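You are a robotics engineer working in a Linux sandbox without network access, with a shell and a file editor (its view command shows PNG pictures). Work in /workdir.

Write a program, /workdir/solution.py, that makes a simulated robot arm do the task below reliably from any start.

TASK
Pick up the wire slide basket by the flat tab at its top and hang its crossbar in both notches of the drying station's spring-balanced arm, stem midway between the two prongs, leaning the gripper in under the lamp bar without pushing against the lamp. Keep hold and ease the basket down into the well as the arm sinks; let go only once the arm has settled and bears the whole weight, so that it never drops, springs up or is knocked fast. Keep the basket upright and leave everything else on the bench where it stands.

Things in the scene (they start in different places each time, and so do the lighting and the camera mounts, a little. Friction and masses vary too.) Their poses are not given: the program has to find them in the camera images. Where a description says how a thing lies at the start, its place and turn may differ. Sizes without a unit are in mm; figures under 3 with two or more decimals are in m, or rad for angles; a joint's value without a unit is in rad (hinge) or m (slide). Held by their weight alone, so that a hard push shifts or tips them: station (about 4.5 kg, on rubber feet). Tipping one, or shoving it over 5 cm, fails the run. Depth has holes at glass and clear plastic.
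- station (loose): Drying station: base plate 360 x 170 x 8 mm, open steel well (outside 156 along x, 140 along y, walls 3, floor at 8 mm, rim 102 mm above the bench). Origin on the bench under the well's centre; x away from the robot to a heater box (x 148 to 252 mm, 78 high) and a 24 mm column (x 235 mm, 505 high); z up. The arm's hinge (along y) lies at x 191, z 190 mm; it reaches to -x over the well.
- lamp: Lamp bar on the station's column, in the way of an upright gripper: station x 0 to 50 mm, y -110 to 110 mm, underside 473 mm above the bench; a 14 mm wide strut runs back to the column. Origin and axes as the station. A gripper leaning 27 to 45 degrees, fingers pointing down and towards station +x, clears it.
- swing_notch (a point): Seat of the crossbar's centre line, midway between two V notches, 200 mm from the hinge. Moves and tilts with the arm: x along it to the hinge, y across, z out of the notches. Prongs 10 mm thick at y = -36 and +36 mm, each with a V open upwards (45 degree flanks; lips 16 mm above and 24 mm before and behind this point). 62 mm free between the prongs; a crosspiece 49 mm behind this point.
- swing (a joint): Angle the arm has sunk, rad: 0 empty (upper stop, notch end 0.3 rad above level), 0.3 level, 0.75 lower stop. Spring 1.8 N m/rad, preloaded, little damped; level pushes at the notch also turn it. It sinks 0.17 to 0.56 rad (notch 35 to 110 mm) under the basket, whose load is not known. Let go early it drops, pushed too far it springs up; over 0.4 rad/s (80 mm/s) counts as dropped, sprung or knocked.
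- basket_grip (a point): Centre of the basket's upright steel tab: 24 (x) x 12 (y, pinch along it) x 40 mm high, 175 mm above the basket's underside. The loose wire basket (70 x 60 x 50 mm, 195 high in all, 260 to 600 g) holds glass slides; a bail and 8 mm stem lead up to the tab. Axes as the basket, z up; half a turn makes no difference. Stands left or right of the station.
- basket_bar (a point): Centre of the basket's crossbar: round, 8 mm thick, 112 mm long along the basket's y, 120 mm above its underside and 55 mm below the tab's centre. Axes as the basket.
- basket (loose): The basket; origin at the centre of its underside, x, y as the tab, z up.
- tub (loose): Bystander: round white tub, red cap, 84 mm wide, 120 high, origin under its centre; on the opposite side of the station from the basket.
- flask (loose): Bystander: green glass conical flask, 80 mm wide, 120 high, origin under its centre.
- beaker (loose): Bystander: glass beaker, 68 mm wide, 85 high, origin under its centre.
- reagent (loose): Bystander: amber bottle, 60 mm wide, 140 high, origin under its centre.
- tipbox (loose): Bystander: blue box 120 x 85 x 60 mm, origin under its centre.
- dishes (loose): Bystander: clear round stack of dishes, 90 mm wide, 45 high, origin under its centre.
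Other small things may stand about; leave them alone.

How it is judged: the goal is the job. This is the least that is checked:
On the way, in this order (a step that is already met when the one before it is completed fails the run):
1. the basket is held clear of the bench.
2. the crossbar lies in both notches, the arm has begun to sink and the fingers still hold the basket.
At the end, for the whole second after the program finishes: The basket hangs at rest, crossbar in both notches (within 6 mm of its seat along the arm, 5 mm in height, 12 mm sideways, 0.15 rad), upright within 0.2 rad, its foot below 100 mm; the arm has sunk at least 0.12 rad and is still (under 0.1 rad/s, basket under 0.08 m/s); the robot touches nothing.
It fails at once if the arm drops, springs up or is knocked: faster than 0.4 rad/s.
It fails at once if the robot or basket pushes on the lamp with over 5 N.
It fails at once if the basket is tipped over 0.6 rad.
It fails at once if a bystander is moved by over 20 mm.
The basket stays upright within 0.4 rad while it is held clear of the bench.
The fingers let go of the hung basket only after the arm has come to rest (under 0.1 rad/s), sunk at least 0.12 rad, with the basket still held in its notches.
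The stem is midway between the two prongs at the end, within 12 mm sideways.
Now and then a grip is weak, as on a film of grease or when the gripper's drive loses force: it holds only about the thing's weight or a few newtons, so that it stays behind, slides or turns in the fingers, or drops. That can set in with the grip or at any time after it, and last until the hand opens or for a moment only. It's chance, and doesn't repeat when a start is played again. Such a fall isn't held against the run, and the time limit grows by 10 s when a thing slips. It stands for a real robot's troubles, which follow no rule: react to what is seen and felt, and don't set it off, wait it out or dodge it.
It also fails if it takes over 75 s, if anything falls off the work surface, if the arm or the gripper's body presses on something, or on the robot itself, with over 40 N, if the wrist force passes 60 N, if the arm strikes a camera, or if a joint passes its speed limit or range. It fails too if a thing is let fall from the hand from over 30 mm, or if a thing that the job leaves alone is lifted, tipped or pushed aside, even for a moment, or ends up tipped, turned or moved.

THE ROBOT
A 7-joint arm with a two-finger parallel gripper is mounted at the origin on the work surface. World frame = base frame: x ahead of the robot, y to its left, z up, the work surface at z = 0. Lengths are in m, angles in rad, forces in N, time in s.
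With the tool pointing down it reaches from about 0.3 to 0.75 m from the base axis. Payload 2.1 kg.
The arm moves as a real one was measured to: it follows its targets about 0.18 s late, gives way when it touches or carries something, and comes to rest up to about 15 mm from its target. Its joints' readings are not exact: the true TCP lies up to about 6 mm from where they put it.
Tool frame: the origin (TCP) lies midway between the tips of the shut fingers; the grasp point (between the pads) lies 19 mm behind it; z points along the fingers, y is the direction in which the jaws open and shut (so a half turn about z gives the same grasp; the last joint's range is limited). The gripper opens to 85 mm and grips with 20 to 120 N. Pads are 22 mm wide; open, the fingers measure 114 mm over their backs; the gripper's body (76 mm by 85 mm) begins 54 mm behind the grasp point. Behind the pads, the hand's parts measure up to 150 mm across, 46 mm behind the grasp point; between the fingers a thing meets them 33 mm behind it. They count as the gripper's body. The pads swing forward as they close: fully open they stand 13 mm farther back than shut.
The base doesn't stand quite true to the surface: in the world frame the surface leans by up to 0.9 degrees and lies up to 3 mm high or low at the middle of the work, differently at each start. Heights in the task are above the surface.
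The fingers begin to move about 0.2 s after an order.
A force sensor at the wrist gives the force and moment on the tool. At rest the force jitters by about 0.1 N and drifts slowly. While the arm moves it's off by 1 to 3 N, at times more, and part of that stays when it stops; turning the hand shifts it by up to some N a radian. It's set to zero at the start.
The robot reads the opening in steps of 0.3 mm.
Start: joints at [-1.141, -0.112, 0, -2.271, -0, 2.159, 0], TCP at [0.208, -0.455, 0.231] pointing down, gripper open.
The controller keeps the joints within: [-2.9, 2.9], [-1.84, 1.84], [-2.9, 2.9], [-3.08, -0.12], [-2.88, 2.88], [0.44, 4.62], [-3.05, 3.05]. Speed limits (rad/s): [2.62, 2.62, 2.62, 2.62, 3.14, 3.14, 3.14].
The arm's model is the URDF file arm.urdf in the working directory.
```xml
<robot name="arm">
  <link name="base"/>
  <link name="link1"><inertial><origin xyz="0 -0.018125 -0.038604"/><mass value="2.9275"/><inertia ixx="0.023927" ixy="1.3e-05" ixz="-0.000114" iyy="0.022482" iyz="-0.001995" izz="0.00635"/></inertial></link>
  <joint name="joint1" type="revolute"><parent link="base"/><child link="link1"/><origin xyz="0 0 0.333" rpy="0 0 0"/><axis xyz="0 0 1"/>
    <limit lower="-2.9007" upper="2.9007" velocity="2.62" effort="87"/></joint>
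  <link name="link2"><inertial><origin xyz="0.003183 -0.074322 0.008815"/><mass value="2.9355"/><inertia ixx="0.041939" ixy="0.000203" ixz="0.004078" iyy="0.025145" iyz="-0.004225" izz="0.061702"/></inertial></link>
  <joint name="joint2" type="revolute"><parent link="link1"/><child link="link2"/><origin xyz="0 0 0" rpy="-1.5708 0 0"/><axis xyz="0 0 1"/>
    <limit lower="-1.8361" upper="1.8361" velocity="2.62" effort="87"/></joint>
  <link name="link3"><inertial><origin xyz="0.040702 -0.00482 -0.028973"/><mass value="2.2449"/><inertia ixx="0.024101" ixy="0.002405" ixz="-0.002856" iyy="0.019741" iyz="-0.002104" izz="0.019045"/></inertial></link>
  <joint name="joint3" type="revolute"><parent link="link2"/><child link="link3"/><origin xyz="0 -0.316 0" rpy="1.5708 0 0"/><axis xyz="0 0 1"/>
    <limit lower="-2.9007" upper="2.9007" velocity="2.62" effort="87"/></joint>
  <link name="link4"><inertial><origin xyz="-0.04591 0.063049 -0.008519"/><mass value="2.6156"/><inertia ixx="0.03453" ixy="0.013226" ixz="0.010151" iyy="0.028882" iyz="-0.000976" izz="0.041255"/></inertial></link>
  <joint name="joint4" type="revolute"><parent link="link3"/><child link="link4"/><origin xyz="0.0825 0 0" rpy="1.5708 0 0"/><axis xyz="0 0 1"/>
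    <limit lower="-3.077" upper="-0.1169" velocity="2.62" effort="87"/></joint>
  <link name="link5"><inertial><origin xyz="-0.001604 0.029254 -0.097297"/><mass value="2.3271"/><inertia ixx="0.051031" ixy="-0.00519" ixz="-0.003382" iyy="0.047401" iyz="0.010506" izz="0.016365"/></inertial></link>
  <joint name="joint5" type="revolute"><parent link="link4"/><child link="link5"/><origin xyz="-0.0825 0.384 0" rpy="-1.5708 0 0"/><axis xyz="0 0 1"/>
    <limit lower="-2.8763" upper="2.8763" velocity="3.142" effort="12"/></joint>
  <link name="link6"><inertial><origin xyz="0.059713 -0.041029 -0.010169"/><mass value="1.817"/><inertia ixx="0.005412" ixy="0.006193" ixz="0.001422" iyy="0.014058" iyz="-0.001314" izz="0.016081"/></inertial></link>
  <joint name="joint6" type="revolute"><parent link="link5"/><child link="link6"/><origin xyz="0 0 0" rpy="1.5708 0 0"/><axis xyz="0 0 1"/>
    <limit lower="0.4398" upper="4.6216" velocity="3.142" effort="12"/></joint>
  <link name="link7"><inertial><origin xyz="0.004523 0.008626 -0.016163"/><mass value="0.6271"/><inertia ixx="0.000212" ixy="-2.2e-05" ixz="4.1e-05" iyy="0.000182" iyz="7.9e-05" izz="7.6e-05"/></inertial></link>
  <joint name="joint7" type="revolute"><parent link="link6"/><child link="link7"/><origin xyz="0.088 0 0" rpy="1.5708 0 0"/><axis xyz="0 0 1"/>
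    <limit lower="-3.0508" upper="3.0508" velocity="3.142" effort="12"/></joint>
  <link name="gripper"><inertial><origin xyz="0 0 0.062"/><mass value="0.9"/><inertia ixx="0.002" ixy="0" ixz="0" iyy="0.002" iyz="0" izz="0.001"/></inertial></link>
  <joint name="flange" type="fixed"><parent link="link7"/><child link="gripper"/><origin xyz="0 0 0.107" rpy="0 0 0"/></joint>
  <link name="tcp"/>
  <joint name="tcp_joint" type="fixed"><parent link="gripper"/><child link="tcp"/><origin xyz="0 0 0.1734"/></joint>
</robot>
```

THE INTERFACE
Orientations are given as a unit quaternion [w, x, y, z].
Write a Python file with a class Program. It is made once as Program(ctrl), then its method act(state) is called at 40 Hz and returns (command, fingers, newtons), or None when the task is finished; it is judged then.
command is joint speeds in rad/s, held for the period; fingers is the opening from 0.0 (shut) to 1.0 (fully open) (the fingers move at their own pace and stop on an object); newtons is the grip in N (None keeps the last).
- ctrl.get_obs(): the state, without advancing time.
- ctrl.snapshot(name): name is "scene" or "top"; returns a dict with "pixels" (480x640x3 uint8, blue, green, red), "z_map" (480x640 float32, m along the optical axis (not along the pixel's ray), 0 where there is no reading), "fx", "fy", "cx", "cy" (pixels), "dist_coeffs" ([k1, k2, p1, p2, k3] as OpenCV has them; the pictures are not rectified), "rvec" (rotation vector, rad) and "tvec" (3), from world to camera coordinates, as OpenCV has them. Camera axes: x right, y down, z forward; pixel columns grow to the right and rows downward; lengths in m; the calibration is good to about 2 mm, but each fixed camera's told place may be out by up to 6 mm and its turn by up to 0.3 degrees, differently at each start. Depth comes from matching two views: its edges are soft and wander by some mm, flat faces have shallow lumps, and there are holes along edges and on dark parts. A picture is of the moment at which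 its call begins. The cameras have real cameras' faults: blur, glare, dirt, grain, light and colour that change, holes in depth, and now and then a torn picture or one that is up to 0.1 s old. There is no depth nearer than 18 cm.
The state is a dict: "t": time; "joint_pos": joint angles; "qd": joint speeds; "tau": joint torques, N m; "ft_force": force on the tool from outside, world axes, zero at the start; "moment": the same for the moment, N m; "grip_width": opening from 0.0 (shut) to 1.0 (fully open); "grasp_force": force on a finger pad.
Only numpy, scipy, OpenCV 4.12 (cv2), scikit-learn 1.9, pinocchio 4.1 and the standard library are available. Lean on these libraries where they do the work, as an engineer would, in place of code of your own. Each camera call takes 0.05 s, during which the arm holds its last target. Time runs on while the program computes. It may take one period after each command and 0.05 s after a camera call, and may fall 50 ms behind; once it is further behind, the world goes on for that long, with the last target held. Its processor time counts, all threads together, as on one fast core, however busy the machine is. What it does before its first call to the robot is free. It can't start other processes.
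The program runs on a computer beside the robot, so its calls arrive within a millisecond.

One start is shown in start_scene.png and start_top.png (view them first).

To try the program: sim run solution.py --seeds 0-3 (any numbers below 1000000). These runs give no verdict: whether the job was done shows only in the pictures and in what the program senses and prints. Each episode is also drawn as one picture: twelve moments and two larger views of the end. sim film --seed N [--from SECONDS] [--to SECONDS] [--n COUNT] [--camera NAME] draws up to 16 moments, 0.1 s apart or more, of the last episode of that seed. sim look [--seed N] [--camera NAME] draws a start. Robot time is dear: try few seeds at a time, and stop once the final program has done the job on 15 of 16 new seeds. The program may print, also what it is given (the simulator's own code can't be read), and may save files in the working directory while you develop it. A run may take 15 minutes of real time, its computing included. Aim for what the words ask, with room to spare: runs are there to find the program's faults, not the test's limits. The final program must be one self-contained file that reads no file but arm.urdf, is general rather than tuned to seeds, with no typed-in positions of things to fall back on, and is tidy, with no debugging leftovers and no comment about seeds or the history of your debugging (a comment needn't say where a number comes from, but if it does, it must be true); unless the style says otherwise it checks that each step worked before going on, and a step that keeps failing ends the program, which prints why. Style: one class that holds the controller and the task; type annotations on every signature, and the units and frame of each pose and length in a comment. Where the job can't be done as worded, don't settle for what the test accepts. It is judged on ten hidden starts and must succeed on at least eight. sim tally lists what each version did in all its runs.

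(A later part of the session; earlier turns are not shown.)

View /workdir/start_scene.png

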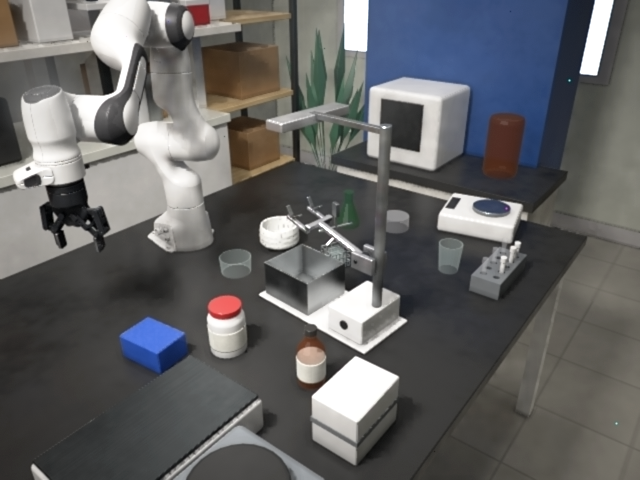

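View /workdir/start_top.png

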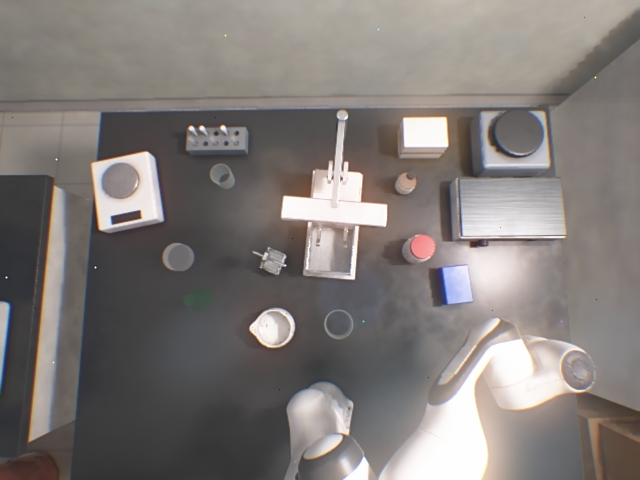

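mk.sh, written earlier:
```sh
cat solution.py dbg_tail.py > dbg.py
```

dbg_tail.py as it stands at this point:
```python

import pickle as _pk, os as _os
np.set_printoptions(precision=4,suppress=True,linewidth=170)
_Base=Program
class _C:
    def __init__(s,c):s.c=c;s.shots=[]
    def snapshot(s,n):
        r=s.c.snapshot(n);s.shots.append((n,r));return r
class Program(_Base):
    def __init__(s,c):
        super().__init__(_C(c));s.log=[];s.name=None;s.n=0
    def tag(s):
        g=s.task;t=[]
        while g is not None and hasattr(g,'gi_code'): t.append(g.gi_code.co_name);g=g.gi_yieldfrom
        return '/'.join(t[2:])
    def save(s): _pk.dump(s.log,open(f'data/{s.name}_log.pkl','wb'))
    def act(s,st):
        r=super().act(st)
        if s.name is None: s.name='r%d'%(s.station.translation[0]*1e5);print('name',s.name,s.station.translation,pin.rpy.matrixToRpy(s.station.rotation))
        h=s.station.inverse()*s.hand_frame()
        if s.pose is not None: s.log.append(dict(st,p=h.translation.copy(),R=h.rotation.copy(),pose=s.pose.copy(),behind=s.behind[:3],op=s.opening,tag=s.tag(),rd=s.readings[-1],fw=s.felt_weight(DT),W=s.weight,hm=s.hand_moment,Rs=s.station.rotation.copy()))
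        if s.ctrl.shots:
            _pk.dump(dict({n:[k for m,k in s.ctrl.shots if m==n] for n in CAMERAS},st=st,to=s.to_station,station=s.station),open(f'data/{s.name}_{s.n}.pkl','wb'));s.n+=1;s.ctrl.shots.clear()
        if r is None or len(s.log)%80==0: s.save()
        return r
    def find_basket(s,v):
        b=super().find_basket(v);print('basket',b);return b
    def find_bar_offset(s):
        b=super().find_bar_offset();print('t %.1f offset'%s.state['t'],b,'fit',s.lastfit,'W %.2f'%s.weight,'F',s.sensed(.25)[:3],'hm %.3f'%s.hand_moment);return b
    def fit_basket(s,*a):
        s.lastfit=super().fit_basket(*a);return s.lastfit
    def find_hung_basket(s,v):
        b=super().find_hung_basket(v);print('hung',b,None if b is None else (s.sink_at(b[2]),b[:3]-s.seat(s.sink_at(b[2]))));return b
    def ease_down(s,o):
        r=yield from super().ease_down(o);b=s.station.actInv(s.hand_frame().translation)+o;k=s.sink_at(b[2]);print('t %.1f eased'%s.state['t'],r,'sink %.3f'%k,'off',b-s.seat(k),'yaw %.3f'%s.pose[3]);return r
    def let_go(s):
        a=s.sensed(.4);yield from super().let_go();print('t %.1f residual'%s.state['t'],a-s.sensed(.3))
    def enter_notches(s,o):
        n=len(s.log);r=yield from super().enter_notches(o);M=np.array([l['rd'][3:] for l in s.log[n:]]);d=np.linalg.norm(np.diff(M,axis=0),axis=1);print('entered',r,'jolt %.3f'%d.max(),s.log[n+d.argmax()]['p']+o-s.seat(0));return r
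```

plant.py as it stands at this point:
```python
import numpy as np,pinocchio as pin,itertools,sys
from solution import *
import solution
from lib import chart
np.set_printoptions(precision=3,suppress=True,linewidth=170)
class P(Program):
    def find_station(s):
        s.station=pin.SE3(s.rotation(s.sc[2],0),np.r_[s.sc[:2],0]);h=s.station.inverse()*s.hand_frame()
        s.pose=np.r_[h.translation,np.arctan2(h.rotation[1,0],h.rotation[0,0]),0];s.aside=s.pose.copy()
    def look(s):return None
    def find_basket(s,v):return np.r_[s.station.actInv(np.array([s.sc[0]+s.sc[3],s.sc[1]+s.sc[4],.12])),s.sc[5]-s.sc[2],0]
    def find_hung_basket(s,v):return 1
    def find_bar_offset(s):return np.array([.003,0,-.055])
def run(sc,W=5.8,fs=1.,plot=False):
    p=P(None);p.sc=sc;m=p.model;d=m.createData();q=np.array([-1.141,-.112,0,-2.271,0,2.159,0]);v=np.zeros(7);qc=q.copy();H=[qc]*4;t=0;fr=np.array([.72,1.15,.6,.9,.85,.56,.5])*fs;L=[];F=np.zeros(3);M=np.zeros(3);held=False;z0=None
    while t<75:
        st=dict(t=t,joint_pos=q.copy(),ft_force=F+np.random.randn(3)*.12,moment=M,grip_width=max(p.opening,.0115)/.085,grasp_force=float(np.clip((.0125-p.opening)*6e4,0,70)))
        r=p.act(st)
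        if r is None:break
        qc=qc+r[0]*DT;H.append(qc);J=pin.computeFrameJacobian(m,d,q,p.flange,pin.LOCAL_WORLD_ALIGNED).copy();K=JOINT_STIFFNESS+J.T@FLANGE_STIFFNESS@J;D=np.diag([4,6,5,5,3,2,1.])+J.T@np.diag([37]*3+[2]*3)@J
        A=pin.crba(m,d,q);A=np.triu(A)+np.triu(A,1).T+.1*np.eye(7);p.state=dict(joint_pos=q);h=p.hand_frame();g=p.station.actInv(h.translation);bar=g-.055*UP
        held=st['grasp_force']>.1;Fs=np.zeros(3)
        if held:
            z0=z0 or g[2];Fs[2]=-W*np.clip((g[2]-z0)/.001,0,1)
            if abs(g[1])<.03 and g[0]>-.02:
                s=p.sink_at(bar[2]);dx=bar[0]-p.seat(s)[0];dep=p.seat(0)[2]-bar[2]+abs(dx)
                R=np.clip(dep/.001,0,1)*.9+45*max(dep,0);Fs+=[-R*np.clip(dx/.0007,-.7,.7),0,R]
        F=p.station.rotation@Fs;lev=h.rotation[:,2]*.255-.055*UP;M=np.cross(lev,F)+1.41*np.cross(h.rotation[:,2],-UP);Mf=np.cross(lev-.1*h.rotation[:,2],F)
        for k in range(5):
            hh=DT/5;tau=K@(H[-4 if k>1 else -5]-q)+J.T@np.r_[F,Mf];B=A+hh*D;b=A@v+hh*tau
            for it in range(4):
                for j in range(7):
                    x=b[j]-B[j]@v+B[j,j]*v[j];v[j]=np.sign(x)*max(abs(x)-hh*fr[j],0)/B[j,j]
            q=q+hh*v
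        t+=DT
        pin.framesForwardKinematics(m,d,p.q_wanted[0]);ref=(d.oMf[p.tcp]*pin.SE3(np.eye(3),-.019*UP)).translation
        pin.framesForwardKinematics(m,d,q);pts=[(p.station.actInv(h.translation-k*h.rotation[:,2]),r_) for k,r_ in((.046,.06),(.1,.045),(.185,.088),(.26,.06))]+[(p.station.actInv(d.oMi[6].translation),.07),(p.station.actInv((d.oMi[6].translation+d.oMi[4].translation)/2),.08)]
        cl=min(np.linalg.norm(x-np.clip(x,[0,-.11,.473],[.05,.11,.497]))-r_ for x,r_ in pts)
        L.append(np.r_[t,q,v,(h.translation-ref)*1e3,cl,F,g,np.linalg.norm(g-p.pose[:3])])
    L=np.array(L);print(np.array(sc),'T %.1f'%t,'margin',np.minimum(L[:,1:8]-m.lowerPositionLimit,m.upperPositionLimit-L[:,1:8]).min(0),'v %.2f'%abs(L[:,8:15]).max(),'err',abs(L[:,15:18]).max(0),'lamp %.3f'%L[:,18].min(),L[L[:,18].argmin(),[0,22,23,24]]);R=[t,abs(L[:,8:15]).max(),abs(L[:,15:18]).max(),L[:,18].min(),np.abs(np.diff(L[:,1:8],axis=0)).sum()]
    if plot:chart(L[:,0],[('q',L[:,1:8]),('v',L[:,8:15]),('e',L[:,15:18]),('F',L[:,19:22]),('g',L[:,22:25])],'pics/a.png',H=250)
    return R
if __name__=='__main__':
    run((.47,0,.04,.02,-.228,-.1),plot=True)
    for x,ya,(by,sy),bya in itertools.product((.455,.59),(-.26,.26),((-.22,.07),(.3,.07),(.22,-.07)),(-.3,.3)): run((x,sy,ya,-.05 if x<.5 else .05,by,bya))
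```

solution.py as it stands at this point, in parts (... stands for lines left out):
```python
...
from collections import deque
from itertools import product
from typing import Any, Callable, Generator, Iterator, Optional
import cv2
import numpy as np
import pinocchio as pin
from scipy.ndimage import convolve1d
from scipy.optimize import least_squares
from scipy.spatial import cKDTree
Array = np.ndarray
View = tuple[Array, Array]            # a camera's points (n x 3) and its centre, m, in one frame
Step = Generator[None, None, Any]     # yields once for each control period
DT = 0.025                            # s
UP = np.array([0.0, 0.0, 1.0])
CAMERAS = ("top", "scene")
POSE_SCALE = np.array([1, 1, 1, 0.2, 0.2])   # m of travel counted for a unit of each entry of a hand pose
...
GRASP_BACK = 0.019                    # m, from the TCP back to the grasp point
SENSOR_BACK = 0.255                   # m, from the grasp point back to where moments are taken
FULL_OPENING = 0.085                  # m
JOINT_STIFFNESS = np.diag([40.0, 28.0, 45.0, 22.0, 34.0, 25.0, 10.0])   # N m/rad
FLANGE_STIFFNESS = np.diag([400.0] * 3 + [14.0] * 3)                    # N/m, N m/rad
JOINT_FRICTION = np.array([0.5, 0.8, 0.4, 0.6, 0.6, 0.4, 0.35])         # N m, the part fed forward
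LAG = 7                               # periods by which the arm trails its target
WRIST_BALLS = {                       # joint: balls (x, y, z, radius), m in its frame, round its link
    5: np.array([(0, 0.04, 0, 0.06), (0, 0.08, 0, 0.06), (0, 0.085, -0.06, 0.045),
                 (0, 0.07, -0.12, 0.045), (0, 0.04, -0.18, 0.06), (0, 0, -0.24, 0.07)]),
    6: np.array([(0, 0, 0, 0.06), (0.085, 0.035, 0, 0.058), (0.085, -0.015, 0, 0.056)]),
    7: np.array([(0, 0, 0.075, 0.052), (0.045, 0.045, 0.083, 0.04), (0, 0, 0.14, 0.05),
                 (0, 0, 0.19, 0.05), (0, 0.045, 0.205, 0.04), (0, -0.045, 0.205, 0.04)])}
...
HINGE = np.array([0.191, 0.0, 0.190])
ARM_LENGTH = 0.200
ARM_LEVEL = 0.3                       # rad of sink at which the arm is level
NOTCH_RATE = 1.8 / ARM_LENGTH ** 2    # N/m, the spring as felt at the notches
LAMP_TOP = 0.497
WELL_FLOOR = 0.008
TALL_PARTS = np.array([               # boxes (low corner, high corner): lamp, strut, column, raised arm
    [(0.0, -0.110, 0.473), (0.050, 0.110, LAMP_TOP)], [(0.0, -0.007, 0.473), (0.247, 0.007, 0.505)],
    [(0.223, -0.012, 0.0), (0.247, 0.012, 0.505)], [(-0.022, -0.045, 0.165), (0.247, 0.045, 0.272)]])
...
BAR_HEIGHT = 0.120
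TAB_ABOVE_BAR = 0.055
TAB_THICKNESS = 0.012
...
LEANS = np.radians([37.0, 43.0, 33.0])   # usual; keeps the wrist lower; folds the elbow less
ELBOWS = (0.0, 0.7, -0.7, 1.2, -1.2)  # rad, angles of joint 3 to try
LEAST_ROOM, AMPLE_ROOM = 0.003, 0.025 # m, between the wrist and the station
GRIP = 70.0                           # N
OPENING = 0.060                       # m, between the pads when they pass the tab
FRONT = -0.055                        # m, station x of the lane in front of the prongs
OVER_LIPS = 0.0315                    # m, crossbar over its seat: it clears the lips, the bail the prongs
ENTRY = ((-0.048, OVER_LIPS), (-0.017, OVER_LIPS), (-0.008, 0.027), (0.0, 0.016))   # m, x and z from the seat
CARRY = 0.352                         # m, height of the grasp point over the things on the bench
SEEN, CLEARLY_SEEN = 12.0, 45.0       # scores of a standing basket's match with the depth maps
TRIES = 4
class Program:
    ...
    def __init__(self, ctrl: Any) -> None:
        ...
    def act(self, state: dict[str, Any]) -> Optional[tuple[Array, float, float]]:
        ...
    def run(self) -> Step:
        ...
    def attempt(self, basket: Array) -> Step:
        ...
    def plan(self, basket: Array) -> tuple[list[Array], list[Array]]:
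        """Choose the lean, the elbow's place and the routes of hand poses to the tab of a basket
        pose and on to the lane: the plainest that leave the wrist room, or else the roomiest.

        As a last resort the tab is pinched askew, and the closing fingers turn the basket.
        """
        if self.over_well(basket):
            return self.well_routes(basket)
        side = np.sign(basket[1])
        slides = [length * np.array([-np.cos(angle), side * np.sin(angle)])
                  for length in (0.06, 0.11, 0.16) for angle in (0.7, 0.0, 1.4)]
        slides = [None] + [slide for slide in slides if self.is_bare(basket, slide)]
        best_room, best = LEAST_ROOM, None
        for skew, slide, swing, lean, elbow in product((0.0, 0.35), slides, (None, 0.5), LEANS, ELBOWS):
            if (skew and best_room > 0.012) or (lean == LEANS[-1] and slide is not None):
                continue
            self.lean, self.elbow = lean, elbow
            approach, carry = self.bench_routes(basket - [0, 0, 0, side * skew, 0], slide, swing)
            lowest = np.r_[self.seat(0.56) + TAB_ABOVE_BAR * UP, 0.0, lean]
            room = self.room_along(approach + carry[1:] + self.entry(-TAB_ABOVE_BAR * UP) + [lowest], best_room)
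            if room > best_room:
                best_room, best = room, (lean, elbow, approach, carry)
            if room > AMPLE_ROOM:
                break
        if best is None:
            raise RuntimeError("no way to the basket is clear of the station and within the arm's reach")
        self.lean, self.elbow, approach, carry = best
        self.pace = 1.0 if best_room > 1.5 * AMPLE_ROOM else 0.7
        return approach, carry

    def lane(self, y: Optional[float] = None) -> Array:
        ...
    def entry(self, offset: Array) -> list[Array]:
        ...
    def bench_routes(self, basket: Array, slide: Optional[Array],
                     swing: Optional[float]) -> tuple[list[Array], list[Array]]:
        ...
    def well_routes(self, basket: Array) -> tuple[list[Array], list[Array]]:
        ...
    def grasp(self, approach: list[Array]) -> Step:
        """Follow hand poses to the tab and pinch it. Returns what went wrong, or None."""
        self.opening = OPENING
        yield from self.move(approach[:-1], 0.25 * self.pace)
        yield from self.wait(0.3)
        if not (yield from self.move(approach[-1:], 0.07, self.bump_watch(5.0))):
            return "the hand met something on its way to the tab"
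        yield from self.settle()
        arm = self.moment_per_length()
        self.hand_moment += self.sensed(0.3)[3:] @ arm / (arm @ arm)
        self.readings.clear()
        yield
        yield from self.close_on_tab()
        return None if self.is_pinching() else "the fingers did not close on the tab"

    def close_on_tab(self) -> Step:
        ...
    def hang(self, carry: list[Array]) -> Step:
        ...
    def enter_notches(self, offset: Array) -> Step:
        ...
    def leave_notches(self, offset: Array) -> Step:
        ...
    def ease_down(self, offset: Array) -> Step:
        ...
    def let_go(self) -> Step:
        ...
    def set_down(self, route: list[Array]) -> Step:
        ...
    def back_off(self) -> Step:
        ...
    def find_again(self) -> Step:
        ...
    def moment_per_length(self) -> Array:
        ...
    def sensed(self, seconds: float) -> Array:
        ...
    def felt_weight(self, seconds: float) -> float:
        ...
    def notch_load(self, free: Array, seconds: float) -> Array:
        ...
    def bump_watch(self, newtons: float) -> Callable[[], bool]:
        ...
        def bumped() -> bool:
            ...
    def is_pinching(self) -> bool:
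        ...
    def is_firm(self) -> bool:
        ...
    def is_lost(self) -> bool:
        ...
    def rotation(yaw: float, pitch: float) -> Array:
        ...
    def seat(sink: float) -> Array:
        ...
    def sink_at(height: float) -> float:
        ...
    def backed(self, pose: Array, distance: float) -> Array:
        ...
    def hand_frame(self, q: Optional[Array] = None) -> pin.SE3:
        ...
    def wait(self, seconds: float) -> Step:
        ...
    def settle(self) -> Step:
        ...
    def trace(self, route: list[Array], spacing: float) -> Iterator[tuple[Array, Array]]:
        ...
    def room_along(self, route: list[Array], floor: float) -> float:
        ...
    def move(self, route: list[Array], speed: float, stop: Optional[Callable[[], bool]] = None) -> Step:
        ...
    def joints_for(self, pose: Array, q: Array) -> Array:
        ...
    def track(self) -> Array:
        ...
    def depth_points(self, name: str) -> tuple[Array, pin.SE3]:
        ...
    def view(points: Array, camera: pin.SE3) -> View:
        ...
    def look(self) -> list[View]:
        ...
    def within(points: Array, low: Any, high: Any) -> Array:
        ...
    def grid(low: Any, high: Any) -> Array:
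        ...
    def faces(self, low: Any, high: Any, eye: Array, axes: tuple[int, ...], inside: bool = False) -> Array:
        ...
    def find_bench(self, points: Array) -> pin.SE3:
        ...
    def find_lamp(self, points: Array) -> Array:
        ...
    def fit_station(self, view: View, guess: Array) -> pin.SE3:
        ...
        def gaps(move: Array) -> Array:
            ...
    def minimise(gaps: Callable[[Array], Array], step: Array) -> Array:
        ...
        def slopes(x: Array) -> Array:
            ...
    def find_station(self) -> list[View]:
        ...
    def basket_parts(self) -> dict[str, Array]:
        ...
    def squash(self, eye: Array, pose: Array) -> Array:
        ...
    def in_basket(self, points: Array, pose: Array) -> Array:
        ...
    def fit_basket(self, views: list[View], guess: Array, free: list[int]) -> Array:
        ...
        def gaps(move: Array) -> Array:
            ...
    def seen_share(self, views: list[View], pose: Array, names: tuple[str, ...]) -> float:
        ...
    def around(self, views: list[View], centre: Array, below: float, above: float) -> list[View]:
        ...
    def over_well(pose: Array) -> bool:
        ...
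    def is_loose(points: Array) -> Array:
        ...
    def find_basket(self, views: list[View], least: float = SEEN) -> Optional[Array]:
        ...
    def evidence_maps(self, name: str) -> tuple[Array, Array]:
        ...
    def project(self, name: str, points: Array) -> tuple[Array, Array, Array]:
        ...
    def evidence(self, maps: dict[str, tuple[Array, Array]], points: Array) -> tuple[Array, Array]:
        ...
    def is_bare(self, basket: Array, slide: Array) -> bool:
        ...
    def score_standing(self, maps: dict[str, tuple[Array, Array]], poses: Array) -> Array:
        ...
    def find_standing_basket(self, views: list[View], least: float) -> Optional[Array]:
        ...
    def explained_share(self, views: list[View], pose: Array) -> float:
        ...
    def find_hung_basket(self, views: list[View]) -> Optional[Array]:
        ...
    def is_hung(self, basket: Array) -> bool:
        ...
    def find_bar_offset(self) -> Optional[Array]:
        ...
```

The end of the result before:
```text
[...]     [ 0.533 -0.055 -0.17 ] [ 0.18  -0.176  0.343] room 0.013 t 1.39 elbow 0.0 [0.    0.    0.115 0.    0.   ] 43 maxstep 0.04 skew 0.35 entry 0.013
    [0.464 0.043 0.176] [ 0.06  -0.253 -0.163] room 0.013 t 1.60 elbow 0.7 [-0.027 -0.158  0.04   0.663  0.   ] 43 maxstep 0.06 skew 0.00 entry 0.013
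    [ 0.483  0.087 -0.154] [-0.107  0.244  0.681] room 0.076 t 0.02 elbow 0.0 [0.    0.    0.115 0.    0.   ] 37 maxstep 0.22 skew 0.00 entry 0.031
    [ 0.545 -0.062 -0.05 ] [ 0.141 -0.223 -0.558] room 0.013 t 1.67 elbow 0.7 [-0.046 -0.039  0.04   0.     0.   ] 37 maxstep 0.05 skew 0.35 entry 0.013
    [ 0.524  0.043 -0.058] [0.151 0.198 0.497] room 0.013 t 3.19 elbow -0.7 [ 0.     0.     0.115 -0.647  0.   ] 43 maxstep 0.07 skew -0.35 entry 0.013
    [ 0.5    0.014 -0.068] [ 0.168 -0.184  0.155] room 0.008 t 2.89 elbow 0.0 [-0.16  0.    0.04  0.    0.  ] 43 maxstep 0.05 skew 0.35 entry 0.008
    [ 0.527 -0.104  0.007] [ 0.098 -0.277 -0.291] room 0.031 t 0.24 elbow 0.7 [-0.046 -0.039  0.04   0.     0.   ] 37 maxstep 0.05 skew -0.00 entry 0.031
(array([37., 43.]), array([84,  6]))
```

```bash
cd /workdir; sed -i '/self.last_score/d' solution.py; python - <<'E'
s=open('dbg_tail.py').read()
s=s.replace('''    def find_basket(s,v):
        b=super().find_basket(v);print('basket',b);return b''','''    def find_basket(s,*v):
        b=super().find_basket(*v);print('basket',b);return b
    def plan(s,b):
        a,c=super().plan(b);print('plan lean %.0f'%np.degrees(s.lean),'elbow',s.elbow,'pace',s.pace,c[2]-c[0],'skew %.2f'%(c[0][3]-b[3]));return a,c''')
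s=s.replace("        if r is None or len","""        if r is None:
            room=[]
            for l in s.log:
                s.hand_frame(l['joint_pos']);g=9
                for j,B in WRIST_BALLS.items():
                    k=s.station.actInv(s.data.oMi[j]);c=(B[:,:3]@k.rotation.T+k.translation)[:,None];g=min(g,(np.linalg.norm(c-np.clip(c,TALL_PARTS[:3,0],TALL_PARTS[:3,1]),axis=2)-B[:,3:]).min())
                room.append(g)
            Q=np.array([l['joint_pos'] for l in s.log]);print('room %.3f at %.1f'%(min(room),s.log[np.argmin(room)]['t']),'q4min %.2f'%Q[:,3].min())
        if r is None or len""")
open('dbg_tail.py','w').write(s)
E
rm -f data/r*_[1-9].pkl; sh mk.sh; sim run dbg.py --seeds 11,20,32,34,35,28 | grep -v drawn
```

```text
seed 11: stopped at 9.98 s: the program stopped with an error, or used up its computing time (9.98 s, 0.73 s of it while the program computed)
  peaks (forces smoothed over 0.04 s; joint_speed as a share of its limit): {'wrist_N': 1.31, 'joint_speed': 0.18}
  printed:
    Traceback (most recent call last):
      File "/workdir/dbg.py", line 922, in act
        if s.pose is not None: s.log.append(dict(st,p=h.translation.copy(),R=h.rotation.copy(),pose=s.pose.copy(),behind=s.behind[:3],op=s.opening,tag=s.tag(),rd=s.readings[-1],fw=s.felt_weight(DT),W=s.weight,hm=s.hand_moment,Rs=s.station.rotation.copy()))
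                                                                                                                                                                  ~~~~~~~~~~^^^^
    IndexError: deque index out of range
    hung None None
    basket [-0.1769  0.0964  0.12   -0.1862  0.    ]
    plan lean 37 elbow 0.0 pace 0.7 [0.    0.    0.115 0.    0.   ] skew 0.00
    name r54301 [ 0.543   0.0959 -0.0009] [-0.005  -0.004  -0.2346]
seed 20: stopped at 14.57 s: the program stopped with an error, or used up its computing time (14.57 s, 3.8 s of it while the program computed)
  peaks (forces smoothed over 0.04 s; joint_speed as a share of its limit): {'wrist_N': 1.31, 'joint_speed': 0.31}
  printed:
    Traceback (most recent call last):
      File "/workdir/dbg.py", line 922, in act
        if s.pose is not None: s.log.append(dict(st,p=h.translation.copy(),R=h.rotation.copy(),pose=s.pose.copy(),behind=s.behind[:3],op=s.opening,tag=s.tag(),rd=s.readings[-1],fw=s.felt_weight(DT),W=s.weight,hm=s.hand_moment,Rs=s.station.rotation.copy()))
                                                                                                                                                                  ~~~~~~~~~~^^^^
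    IndexError: deque index out of range
    hung None None
    basket [0.0433 0.1583 0.12   0.2764 0.    ]
    plan lean 43 elbow -1.2 pace 0.7 [ 0.      0.      0.115  -0.7764  0.    ] skew -0.00
    name r55066 [0.5507 0.0219 0.0008] [-0.0126 -0.0081  0.0132]
seed 32: stopped at 13.49 s: the program stopped with an error, or used up its computing time (13.49 s, 3.09 s of it while the program computed)
  peaks (forces smoothed over 0.04 s; joint_speed as a share of its limit): {'wrist_N': 1.34, 'joint_speed': 0.28}
  printed:
    Traceback (most recent call last):
      File "/workdir/dbg.py", line 922, in act
        if s.pose is not None: s.log.append(dict(st,p=h.translation.copy(),R=h.rotation.copy(),pose=s.pose.copy(),behind=s.behind[:3],op=s.opening,tag=s.tag(),rd=s.readings[-1],fw=s.felt_weight(DT),W=s.weight,hm=s.hand_moment,Rs=s.station.rotation.copy()))
                                                                                                                                                                  ~~~~~~~~~~^^^^
    IndexError: deque index out of range
    hung None None
    basket [0.1254 0.1897 0.12   0.3809 0.    ]
    plan lean 37 elbow -0.7 pace 0.7 [ 0.      0.      0.115  -0.5309  0.    ] skew -0.35
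    name r50203 [0.502  0.0461 0.001 ] [ 0.001  -0.0038 -0.0884]
seed 34: stopped at 14.57 s: the program stopped with an error, or used up its computing time (14.57 s, 2.97 s of it while the program computed)
  peaks (forces smoothed over 0.04 s; joint_speed as a share of its limit): {'wrist_N': 1.47, 'joint_speed': 0.26}
  printed:
    Traceback (most recent call last):
      File "/workdir/dbg.py", line 922, in act
        if s.pose is not None: s.log.append(dict(st,p=h.translation.copy(),R=h.rotation.copy(),pose=s.pose.copy(),behind=s.behind[:3],op=s.opening,tag=s.tag(),rd=s.readings[-1],fw=s.felt_weight(DT),W=s.weight,hm=s.hand_moment,Rs=s.station.rotation.copy()))
                                                                                                                                                                  ~~~~~~~~~~^^^^
    IndexError: deque index out of range
    hung None None
    basket [ 0.1354  0.1587  0.12   -0.0042  0.    ]
    plan lean 43 elbow 1.2 pace 0.7 [-0.1224  0.1031  0.04    0.      0.    ] skew 0.00
    name r51744 [ 0.5174  0.0066 -0.0007] [0.0023 0.0022 0.0812]
seed 35: stopped at 10.19 s: the program stopped with an error, or used up its computing time (10.19 s, 0.64 s of it while the program computed)
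  peaks (forces smoothed over 0.04 s; joint_speed as a share of its limit): {'wrist_N': 1.01, 'joint_speed': 0.26}
  printed:
    Traceback (most recent call last):
      File "/workdir/dbg.py", line 922, in act
        if s.pose is not None: s.log.append(dict(st,p=h.translation.copy(),R=h.rotation.copy(),pose=s.pose.copy(),behind=s.behind[:3],op=s.opening,tag=s.tag(),rd=s.readings[-1],fw=s.felt_weight(DT),W=s.weight,hm=s.hand_moment,Rs=s.station.rotation.copy()))
                                                                                                                                                                  ~~~~~~~~~~^^^^
    IndexError: deque index out of range
    hung None None
    basket [-0.0644  0.2456  0.12   -0.1596  0.    ]
    plan lean 37 elbow 0.0 pace 0.7 [0.    0.    0.115 0.    0.   ] skew 0.00
    name r53461 [ 0.5346 -0.0916 -0.0001] [0.0074 0.0007 0.2259]
seed 28: stopped at 8.05 s: the program stopped with an error, or used up its computing time (8.05 s, 0.68 s of it while the program computed)
  peaks (forces smoothed over 0.04 s; joint_speed as a share of its limit): {'wrist_N': 1.07, 'joint_speed': 0.23}
  printed:
    Traceback (most recent call last):
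      File "/workdir/dbg.py", line 922, in act
        if s.pose is not None: s.log.append(dict(st,p=h.translation.copy(),R=h.rotation.copy(),pose=s.pose.copy(),behind=s.behind[:3],op=s.opening,tag=s.tag(),rd=s.readings[-1],fw=s.felt_weight(DT),W=s.weight,hm=s.hand_moment,Rs=s.station.rotation.copy()))
                                                                                                                                                                  ~~~~~~~~~~^^^^
    IndexError: deque index out of range
    hung None None
    basket [ 0.1899 -0.4182  0.12    0.7858  0.    ]
    plan lean 37 elbow 0.0 pace 0.7 [0.    0.    0.115 0.    0.   ] skew 0.00
    name r49572 [0.4957 0.1134 0.0012] [ 0.0046 -0.0055 -0.2347]
6 run
```

```bash
cd /workdir; python - <<'E'
s=open('solution.py').read()
s=s.replace("        self.readings.clear()\n        yield\n","").replace("best_room > 1.5 * AMPLE_ROOM","best_room > AMPLE_ROOM")
open('solution.py','w').write(s)
E
wc -l solution.py; sed -n 70,440p solution.py
```

```text
899 solution.py
OVER_LIPS = 0.0315                    # m, crossbar over its seat: it clears the lips, the bail the prongs
ENTRY = ((-0.048, OVER_LIPS), (-0.017, OVER_LIPS), (-0.008, 0.027), (0.0, 0.016))   # m, x and z from the seat
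CARRY = 0.352                         # m, height of the grasp point over the things on the bench
SEEN, CLEARLY_SEEN = 12.0, 45.0       # scores of a standing basket's match with the depth maps
TRIES = 4


class Program:
    """Finds the station and the basket, hangs the basket and hands its weight to the arm."""

    def __init__(self, ctrl: Any) -> None:
        self.ctrl = ctrl
        self.model = pin.buildModelFromUrdf("arm.urdf")
        self.data = self.model.createData()
        self.tcp = self.model.getFrameId("tcp")
        self.flange = self.model.getFrameId("gripper")
        self.state: dict[str, Any] = {}

        self.station = pin.SE3.Identity()             # station frame in the world, m
        self.to_station: dict[str, pin.SE3] = {}      # each camera's frame in the station frame, m
        self.lens: dict[str, Array] = {}              # each camera's matrix, pixels
        self.clouds: dict[str, Array] = {}            # latest point of each rectified pixel, m, camera frame

        self.pose: Optional[Array] = None             # wanted hand pose; None holds the arm still
        self.lean = LEANS[0]                          # rad, of the hand from the grasp on
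        self.pace = 1.0                               # share of the full speed on long moves
        self.elbow = 0.0                              # rad, angle that joint 3 is drawn to
        self.opening = FULL_OPENING                   # m, wanted
        self.payload = 0.0                            # N, weight to brace the joints for
        self.braced = 0.0                             # N, the payload as eased in so far
        self.trimming = True                          # False freezes the robot's target
        self.q_wanted: deque[Array] = deque(maxlen=LAG + 1)   # rad, newest last
        self.q_sent = np.zeros(7)                     # rad, the robot's own target
        self.q_trim = np.zeros(7)                     # rad, integral of the joint error
        self.behind = np.zeros(6)                     # m and rad, station axes: the hand's tracking error
        self.travel_sign = np.zeros(7)                # -1 to 1, each joint's latest direction

        self.hand_moment = 0.0                        # N m, of the empty hand held level
        self.weight = 0.0                             # N, of the basket
        self.readings: deque[Array] = deque(maxlen=40)        # force N, moment N m; world axes
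        self.task = self.run()

    def act(self, state: dict[str, Any]) -> Optional[tuple[Array, float, float]]:
        self.state = state
        if not self.q_wanted:
            self.q_sent = np.array(state["joint_pos"])
            self.q_wanted.extend([self.q_sent] * (LAG + 1))
        self.readings.append(np.r_[state["ft_force"],
                                   state["moment"] - self.hand_moment * self.moment_per_length()])
        try:
            next(self.task)
        except StopIteration:
            return None
        except RuntimeError as reason:
            print(f"Stopped: {reason}")
            return None
        return self.track(), self.opening / FULL_OPENING, GRIP

    # ------------------------------------------------------------------ the task

    def run(self) -> Step:
        basket = self.find_basket(self.find_station())
        for _ in range(TRIES):
            if basket is None:
                raise RuntimeError("no upright basket is seen")
            trouble = yield from self.attempt(basket)
            if trouble is None:
                print("The basket hangs on the arm.")
                return
            print(f"At {self.state['t']:.1f} s: {trouble}")
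            basket = yield from self.find_again()
        raise RuntimeError(f"the basket is not hung after {TRIES} tries")

    def attempt(self, basket: Array) -> Step:
        """One go at the job from the given basket pose. Returns what went wrong, or None."""
        approach, carry = self.plan(basket)
        trouble = yield from self.grasp(approach)
        if trouble is None and not self.is_hung(basket):
            trouble = yield from self.hang(carry)
        if trouble is not None:
            return trouble
        yield from self.let_go()
        yield from self.back_off()
        if self.find_hung_basket(self.look()) is None:
            return "the basket is not seen in the notches"
        return None

    def plan(self, basket: Array) -> tuple[list[Array], list[Array]]:
        """Choose the lean, the elbow's place and the routes of hand poses to the tab of a basket
        pose and on to the lane: the plainest that leave the wrist room, or else the roomiest.

        As a last resort the tab is pinched askew, and the closing fingers turn the basket.
        """
        if self.over_well(basket):
            return self.well_routes(basket)
        side = np.sign(basket[1])
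        slides = [length * np.array([-np.cos(angle), side * np.sin(angle)])
                  for length in (0.06, 0.11, 0.16) for angle in (0.7, 0.0, 1.4)]
        slides = [None] + [slide for slide in slides if self.is_bare(basket, slide)]
        best_room, best = LEAST_ROOM, None
        for skew, slide, swing, lean, elbow in product((0.0, 0.35), slides, (None, 0.5), LEANS, ELBOWS):
            if (skew and best_room > 0.012) or (lean == LEANS[-1] and slide is not None):
                continue
            self.lean, self.elbow = lean, elbow
            approach, carry = self.bench_routes(basket - [0, 0, 0, side * skew, 0], slide, swing)
            lowest = np.r_[self.seat(0.56) + TAB_ABOVE_BAR * UP, 0.0, lean]
            room = self.room_along(approach + carry[1:] + self.entry(-TAB_ABOVE_BAR * UP) + [lowest], best_room)
            if room > best_room:
                best_room, best = room, (lean, elbow, approach, carry)
            if room > AMPLE_ROOM:
                break
        if best is None:
            raise RuntimeError("no way to the basket is clear of the station and within the arm's reach")
        self.lean, self.elbow, approach, carry = best
        self.pace = 1.0 if best_room > AMPLE_ROOM else 0.7
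        return approach, carry

    def lane(self, y: Optional[float] = None) -> Array:
        """The hand pose from which the crossbar enters the notches, or one for passing at `y` m."""
        if y is None:
            return np.r_[FRONT, 0.0, self.seat(0.0)[2] + OVER_LIPS + TAB_ABOVE_BAR, 0.0, self.lean]
        return np.r_[FRONT - 0.01, y, CARRY, 0.0, self.lean]

    def entry(self, offset: Array) -> list[Array]:
        """Hand poses that take the crossbar over the lips to just above its seat.

        offset: m, station frame, from the grasp point to the crossbar's centre.
        """
        return [np.r_[self.seat(0.0) + [x, 0.0, z] - offset, 0.0, self.lean] for x, z in ENTRY]

    def bench_routes(self, basket: Array, slide: Optional[Array],
                     swing: Optional[float]) -> tuple[list[Array], list[Array]]:
        """Hand poses to the tab of a basket pose on the bench, and from the tab to the lane.

        slide: m along station x and y, to go just off the bench before rising; None to rise at once.
        swing: rad by which the hand should then stand outwards, away from the lamp; None not to turn.
        """
        side = np.sign(basket[1])
        # Of the two headings that pinch the tab, take the one that keeps the hand off the station.
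        yaw = (basket[3] + np.pi / 2 + 0.4 * side) % np.pi - np.pi / 2 - 0.4 * side
        heading = yaw if swing is None else -side * max(swing, -side * yaw)
        grip = np.r_[basket[:3] + TAB_ABOVE_BAR * UP, yaw, self.lean]
        if slide is None:
            ready = raised = grip + [0, 0, 0.06, 0, 0]
            clear = np.r_[grip[:2], grip[2] + 0.115, heading, self.lean]
            before = np.zeros(5)
        else:
            raised = grip + [0, 0, 0.025, 0, 0]
            clear = np.r_[grip[:2] + slide, grip[2] + 0.04, heading, self.lean]
            before = -0.06 * np.array([np.cos(yaw), np.sin(yaw), 0, 0, 0])
            ready = raised + before
        top = np.r_[clear[:2], CARRY, clear[3:]]
        beside = self.lane(side * max(0.85 * abs(top[1]), 0.15 * (top[0] > FRONT)))
        lead = [self.lane(np.sign(self.pose[1]) * 0.2)] if self.pose[1] * side < -0.2 else []
        lead += [beside, top + before] if self.pose[1] * side < 0.09 else []
        return lead + [clear + before, ready, grip], [grip, raised, clear, top, beside, self.lane()]

    def well_routes(self, basket: Array) -> tuple[list[Array], list[Array]]:
        """The same routes for a basket that has fallen into the well or onto the notches."""
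        yaw = (basket[3] + np.pi / 2) % np.pi - np.pi / 2
        if not self.is_hung(basket) and (basket[0] > -0.02 or abs(yaw) > 0.7):
            raise RuntimeError("the basket stands in the well, out of reach under the arm")
        grip = np.r_[basket[:3] + TAB_ABOVE_BAR * UP, yaw, self.lean]
        over_rim = grip + [0, 0, 0.102, 0, 0]
        lead = [self.lane(np.sign(self.pose[1]) * 0.2), self.lane(0.0)] if abs(self.pose[1]) > 0.1 else []
        return (lead + [self.backed(grip, 0.065), grip],
                [grip, over_rim, np.r_[FRONT, 0.0, over_rim[2], 0.0, self.lean], self.lane()])

    def grasp(self, approach: list[Array]) -> Step:
        """Follow hand poses to the tab and pinch it. Returns what went wrong, or None."""
        self.opening = OPENING
        yield from self.move(approach[:-1], 0.25 * self.pace)
        yield from self.wait(0.3)
        if not (yield from self.move(approach[-1:], 0.07, self.bump_watch(5.0))):
            return "the hand met something on its way to the tab"
        yield from self.settle()
        arm = self.moment_per_length()
        self.hand_moment += self.sensed(0.3)[3:] @ arm / (arm @ arm)
        yield from self.close_on_tab()
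        return None if self.is_pinching() else "the fingers did not close on the tab"

    def close_on_tab(self) -> Step:
        """Close slowly; if one pad meets the tab early, centre the hand rather than shove the basket."""
        centred = False
        while self.opening > 0.0 and self.state["grasp_force"] < 5.0:
            gap = self.state["grip_width"] * FULL_OPENING - TAB_THICKNESS
            if not centred and gap > 0.011 and self.state["grasp_force"] > 0.1:
                centred = True
                self.opening = gap + TAB_THICKNESS + 0.006
                yield from self.wait(0.1)
                across = self.rotation(self.pose[3], 0.0)[:, 1]
                hand = self.hand_frame().rotation
                pushed = np.cross(self.sensed(0.1)[3:], hand[:, 2]) @ self.station.rotation @ across
                yield from self.move([self.pose + np.r_[np.sign(pushed) * gap / 2 * across, 0.0, 0.0]], 0.05)
                yield from self.wait(0.2)
            self.opening = max(self.opening - (0.05 if self.opening > 0.04 else 0.025) * DT, 0.0)
            yield
        self.opening = 0.0
        yield from self.wait(0.4)

    def hang(self, carry: list[Array]) -> Step:
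        """Take the pinched basket along hand poses to the lane, then onto the arm until the arm
        bears it. Returns what went wrong, or None."""
        home, route, lane = self.pose.copy(), carry[1:-1], carry[-1]
        route = [pose + np.r_[home[:2] - carry[0][:2], 0, 0, 0] for pose in route]
        self.payload = 4.0
        yield from self.move([home + [0, 0, 0.018, 0, 0]], 0.04)
        yield from self.wait(0.5)
        self.weight = self.payload = self.felt_weight(0.25)
        if self.weight < 1.5 or not self.is_firm():
            yield from self.set_down([home])
            return "the basket did not come up firmly with the hand"
        if not (yield from self.move(route + [lane], 0.15 * self.pace, self.is_lost)):
            return "the basket fell from the fingers"

        for _ in range(2):
            yield from self.wait(0.6)
            self.weight = self.payload = self.felt_weight(0.25)
            offset = self.find_bar_offset()
            if self.is_lost():
                return "the basket fell from the fingers"
            if offset is None:
                break
            if (yield from self.enter_notches(offset)) and (yield from self.ease_down(offset)):
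                return None
            if self.is_lost():
                return "the basket slid from the fingers"
            yield from self.leave_notches(offset)
        yield from self.set_down(route[::-1] + [home])
        return "the basket does not sit true in the fingers, or did not find the notches"

    def enter_notches(self, offset: Array) -> Step:
        """Carry the crossbar into the notches; `offset` as for `entry`. False if it touches anything."""
        bumped = self.bump_watch(1.5)
        clear = yield from self.move(self.entry(offset), 0.025, lambda: bumped() or self.is_lost())
        yield from self.wait(0.6)
        return clear

    def leave_notches(self, offset: Array) -> Step:
        """Let the arm rise slowly and take the basket back to the lane; `offset` as for `entry`."""
        sink = self.sink_at(self.pose[2] + offset[2])
        if sink > 0.0:
            yield from self.move([np.r_[self.seat(s) - offset, 0.0, self.lean]
                                  for s in np.linspace(sink, 0.0, 5)], 0.025)
        self.payload = self.weight
        out = [pose for pose in self.entry(offset)[::-1] if sink > 0.0 or pose[0] < self.pose[0] + 0.002]
        yield from self.move(out + [self.lane()], 0.025)

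    def ease_down(self, offset: Array) -> Step:
        """Sink with the arm until it bears the whole weight. False if it does not take it up.

        The hand follows the notches' arc, yielding along x and in yaw so that the crossbar finds
        the bottom of both Vs. offset: m, station frame, from the grasp point to the crossbar.
        """
        free = self.sensed(0.3)
        height = self.pose[2] + offset[2]             # m, of the crossbar as wanted
        balance = self.seat(0.17)[2]                  # m, height at which the arm should bear it all
        shift, yaw = 0.0, 0.0                         # m along x and rad, yielded so far
        speed = 0.0                                   # m/s, downwards
        near = calm = 0.0                             # s spent near, and steadily at, the balance
        for _ in range(round(18.0 / DT)):
            push, lift, twist = self.notch_load(free, 0.15)
            actual = self.station.actInv(self.hand_frame().translation)[2] + offset[2]
            sink = self.sink_at(actual)
            lift += push * np.tan(ARM_LEVEL - sink)   # a level push loads the spring too
            rest = self.weight - lift
            touching = lift > 0.7 and actual < self.seat(0.0)[2] + 0.01
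            if touching:
                balance += (actual - rest / NOTCH_RATE - balance) * DT / 0.7
                # The last terms keep the tracking from fighting the Vs.
                shift += (np.clip(0.002 * push, -0.004, 0.004) - 2.5 * self.behind[0]) * DT
                yaw += (0.05 * twist - 2.5 * self.behind[5]) * DT
            wanted = np.clip((height - balance) / 0.6, -0.008, 0.022 if touching else 0.010)
            speed += np.clip(wanted - speed, -0.05 * DT, 0.03 * DT)
            height -= speed * DT
            bar = np.r_[self.seat(self.sink_at(height))[0] + shift, 0.0, height]
            self.pose = np.r_[bar - offset, yaw, self.lean]
            self.payload = np.clip(rest, 0.0, self.weight)

            sprung = NOTCH_RATE * ARM_LENGTH * sink   # N, the spring's share beyond its preload
            astray = abs(shift) > 0.015 or abs(yaw) > 0.12 or sink > 0.66
            if astray or not -1.0 < lift - sprung < 3.5 or not self.is_pinching():
                return False
            near += DT * (abs(actual - balance) < 0.005)
            give = 1.0 + 0.4 * max(near - 2.0, 0.0)   # friction in the joints can forbid a finer rest
            poised = abs(actual - balance) < 0.002 * give and abs(push) < 0.15 * self.weight * give
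            calm = calm + DT if touching and poised else 0.0
            if calm > 0.5:
                return sink > 0.12
            yield
        return False

    def let_go(self) -> Step:
        """Hold still, then let the pinch die away so slowly that nothing is released with a jolt."""
        self.trimming = False
        yield from self.wait(0.6)
        self.opening = self.state["grip_width"] * FULL_OPENING - 0.0003
        light = 0.0                                   # s since the pinch became light
        for _ in range(round(12.0 / DT)):
            pinch = self.state["grasp_force"]
            if pinch < 0.02:
                break
            light += DT * (pinch < 1.5)
            self.opening += (2.8e-5 * pinch + min(2e-5 * np.exp(light), 0.002)) * DT
            yield
        yield from self.wait(0.3)
        self.trimming = True

    def set_down(self, route: list[Array]) -> Step:
        """Take whatever is held along a route of hand poses whose last has it on the bench."""
        yield from self.move(route[:-1] + [route[-1] + [0, 0, 0.03 * (len(route) > 1), 0, 0]],
                             0.12 if len(route) > 1 else 0.03, self.is_lost if len(route) > 1 else None)
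        if len(route) > 1:
            yield from self.move([route[-1]], 0.02, lambda: self.felt_weight(0.1) < 0.3 * self.weight)
        yield from self.wait(0.3)

    def back_off(self) -> Step:
        """Open the fingers and draw them back along their length."""
        self.opening = OPENING
        self.payload = 0.0
        yield from self.wait(0.7)
        yield from self.move([self.backed(self.pose, 0.06)], 0.07)
        yield from self.wait(0.3)

    def find_again(self) -> Step:
        """Free the hand and look for the basket, if need be from out of the cameras' way."""
        yield from self.back_off()
        yield from self.move([np.r_[self.pose[:2], max(self.pose[2], 0.29), self.pose[3:]]], 0.15)
        yield from self.wait(0.4)
        basket = self.find_basket(self.look(), CLEARLY_SEEN)
        if basket is None:
            side = 1.0 if self.pose[1] > 0.05 else -1.0
            out = np.array([FRONT - 0.03, side * max(abs(self.pose[1]), 0.25), CARRY, -0.3 * side, self.lean])
            aside = np.r_[self.station.actInv(np.array([0.3, 0.45 * side, CARRY])), 0.8 * side, 0.3]
            yield from self.move([np.r_[min(self.pose[0], FRONT), self.pose[1], 0.32, self.pose[3:]], out, aside], 0.3)
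            yield from self.wait(0.3)
            basket = self.find_basket(self.look())
        return basket

    # ------------------------------------------------------------------ touch

    def moment_per_length(self) -> Array:
        """Moment, world axes, of 1 N of weight 1 m along the fingers from the sensor."""
        return np.cross(self.hand_frame().rotation[:, 2], -UP)

    def sensed(self, seconds: float) -> Array:
        """Mean force (N) and moment (N m, less the hand's own) of the last moments, world axes."""
        return np.mean(list(self.readings)[-round(seconds / DT):], axis=0)

    def felt_weight(self, seconds: float) -> float:
        """N hanging from the grasp point, by the moment, which is far steadier than the force."""
        arm = SENSOR_BACK * self.moment_per_length()
        return float(self.sensed(seconds)[3:] @ arm / (arm @ arm))

    def notch_load(self, free: Array, seconds: float) -> Array:
        """Load on the crossbar beyond the reading `free`, station axes: N along x and z, N m about z."""
        change = self.sensed(seconds) - free
        force, moment = change.reshape(2, 3) @ self.station.rotation
        ahead, below = SENSOR_BACK * np.sin(self.lean), SENSOR_BACK * np.cos(self.lean) + TAB_ABOVE_BAR
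        trust = np.array([1 / 0.25, 1 / 0.25, 1 / 0.02])      # 1/N, 1/N, 1/(N m)
        rows = np.array([[1.0, 0.0], [0.0, 1.0], [-below, -ahead]]) * trust[:, None]
        planar = np.linalg.lstsq(rows, trust * [force[0], force[2], moment[1]], rcond=None)[0]
        return np.r_[planar, moment[2] - ahead * force[1]]

    def bump_watch(self, newtons: float) -> Callable[[], bool]:
        """A test for a push at the fingertips of more than about `newtons` beyond the present."""
        free = self.sensed(0.2)

        def bumped() -> bool:
            force, moment = np.linalg.norm((self.sensed(0.1) - free).reshape(2, 3), axis=1)
            return force > newtons + 3.0 or moment > newtons * SENSOR_BACK
```

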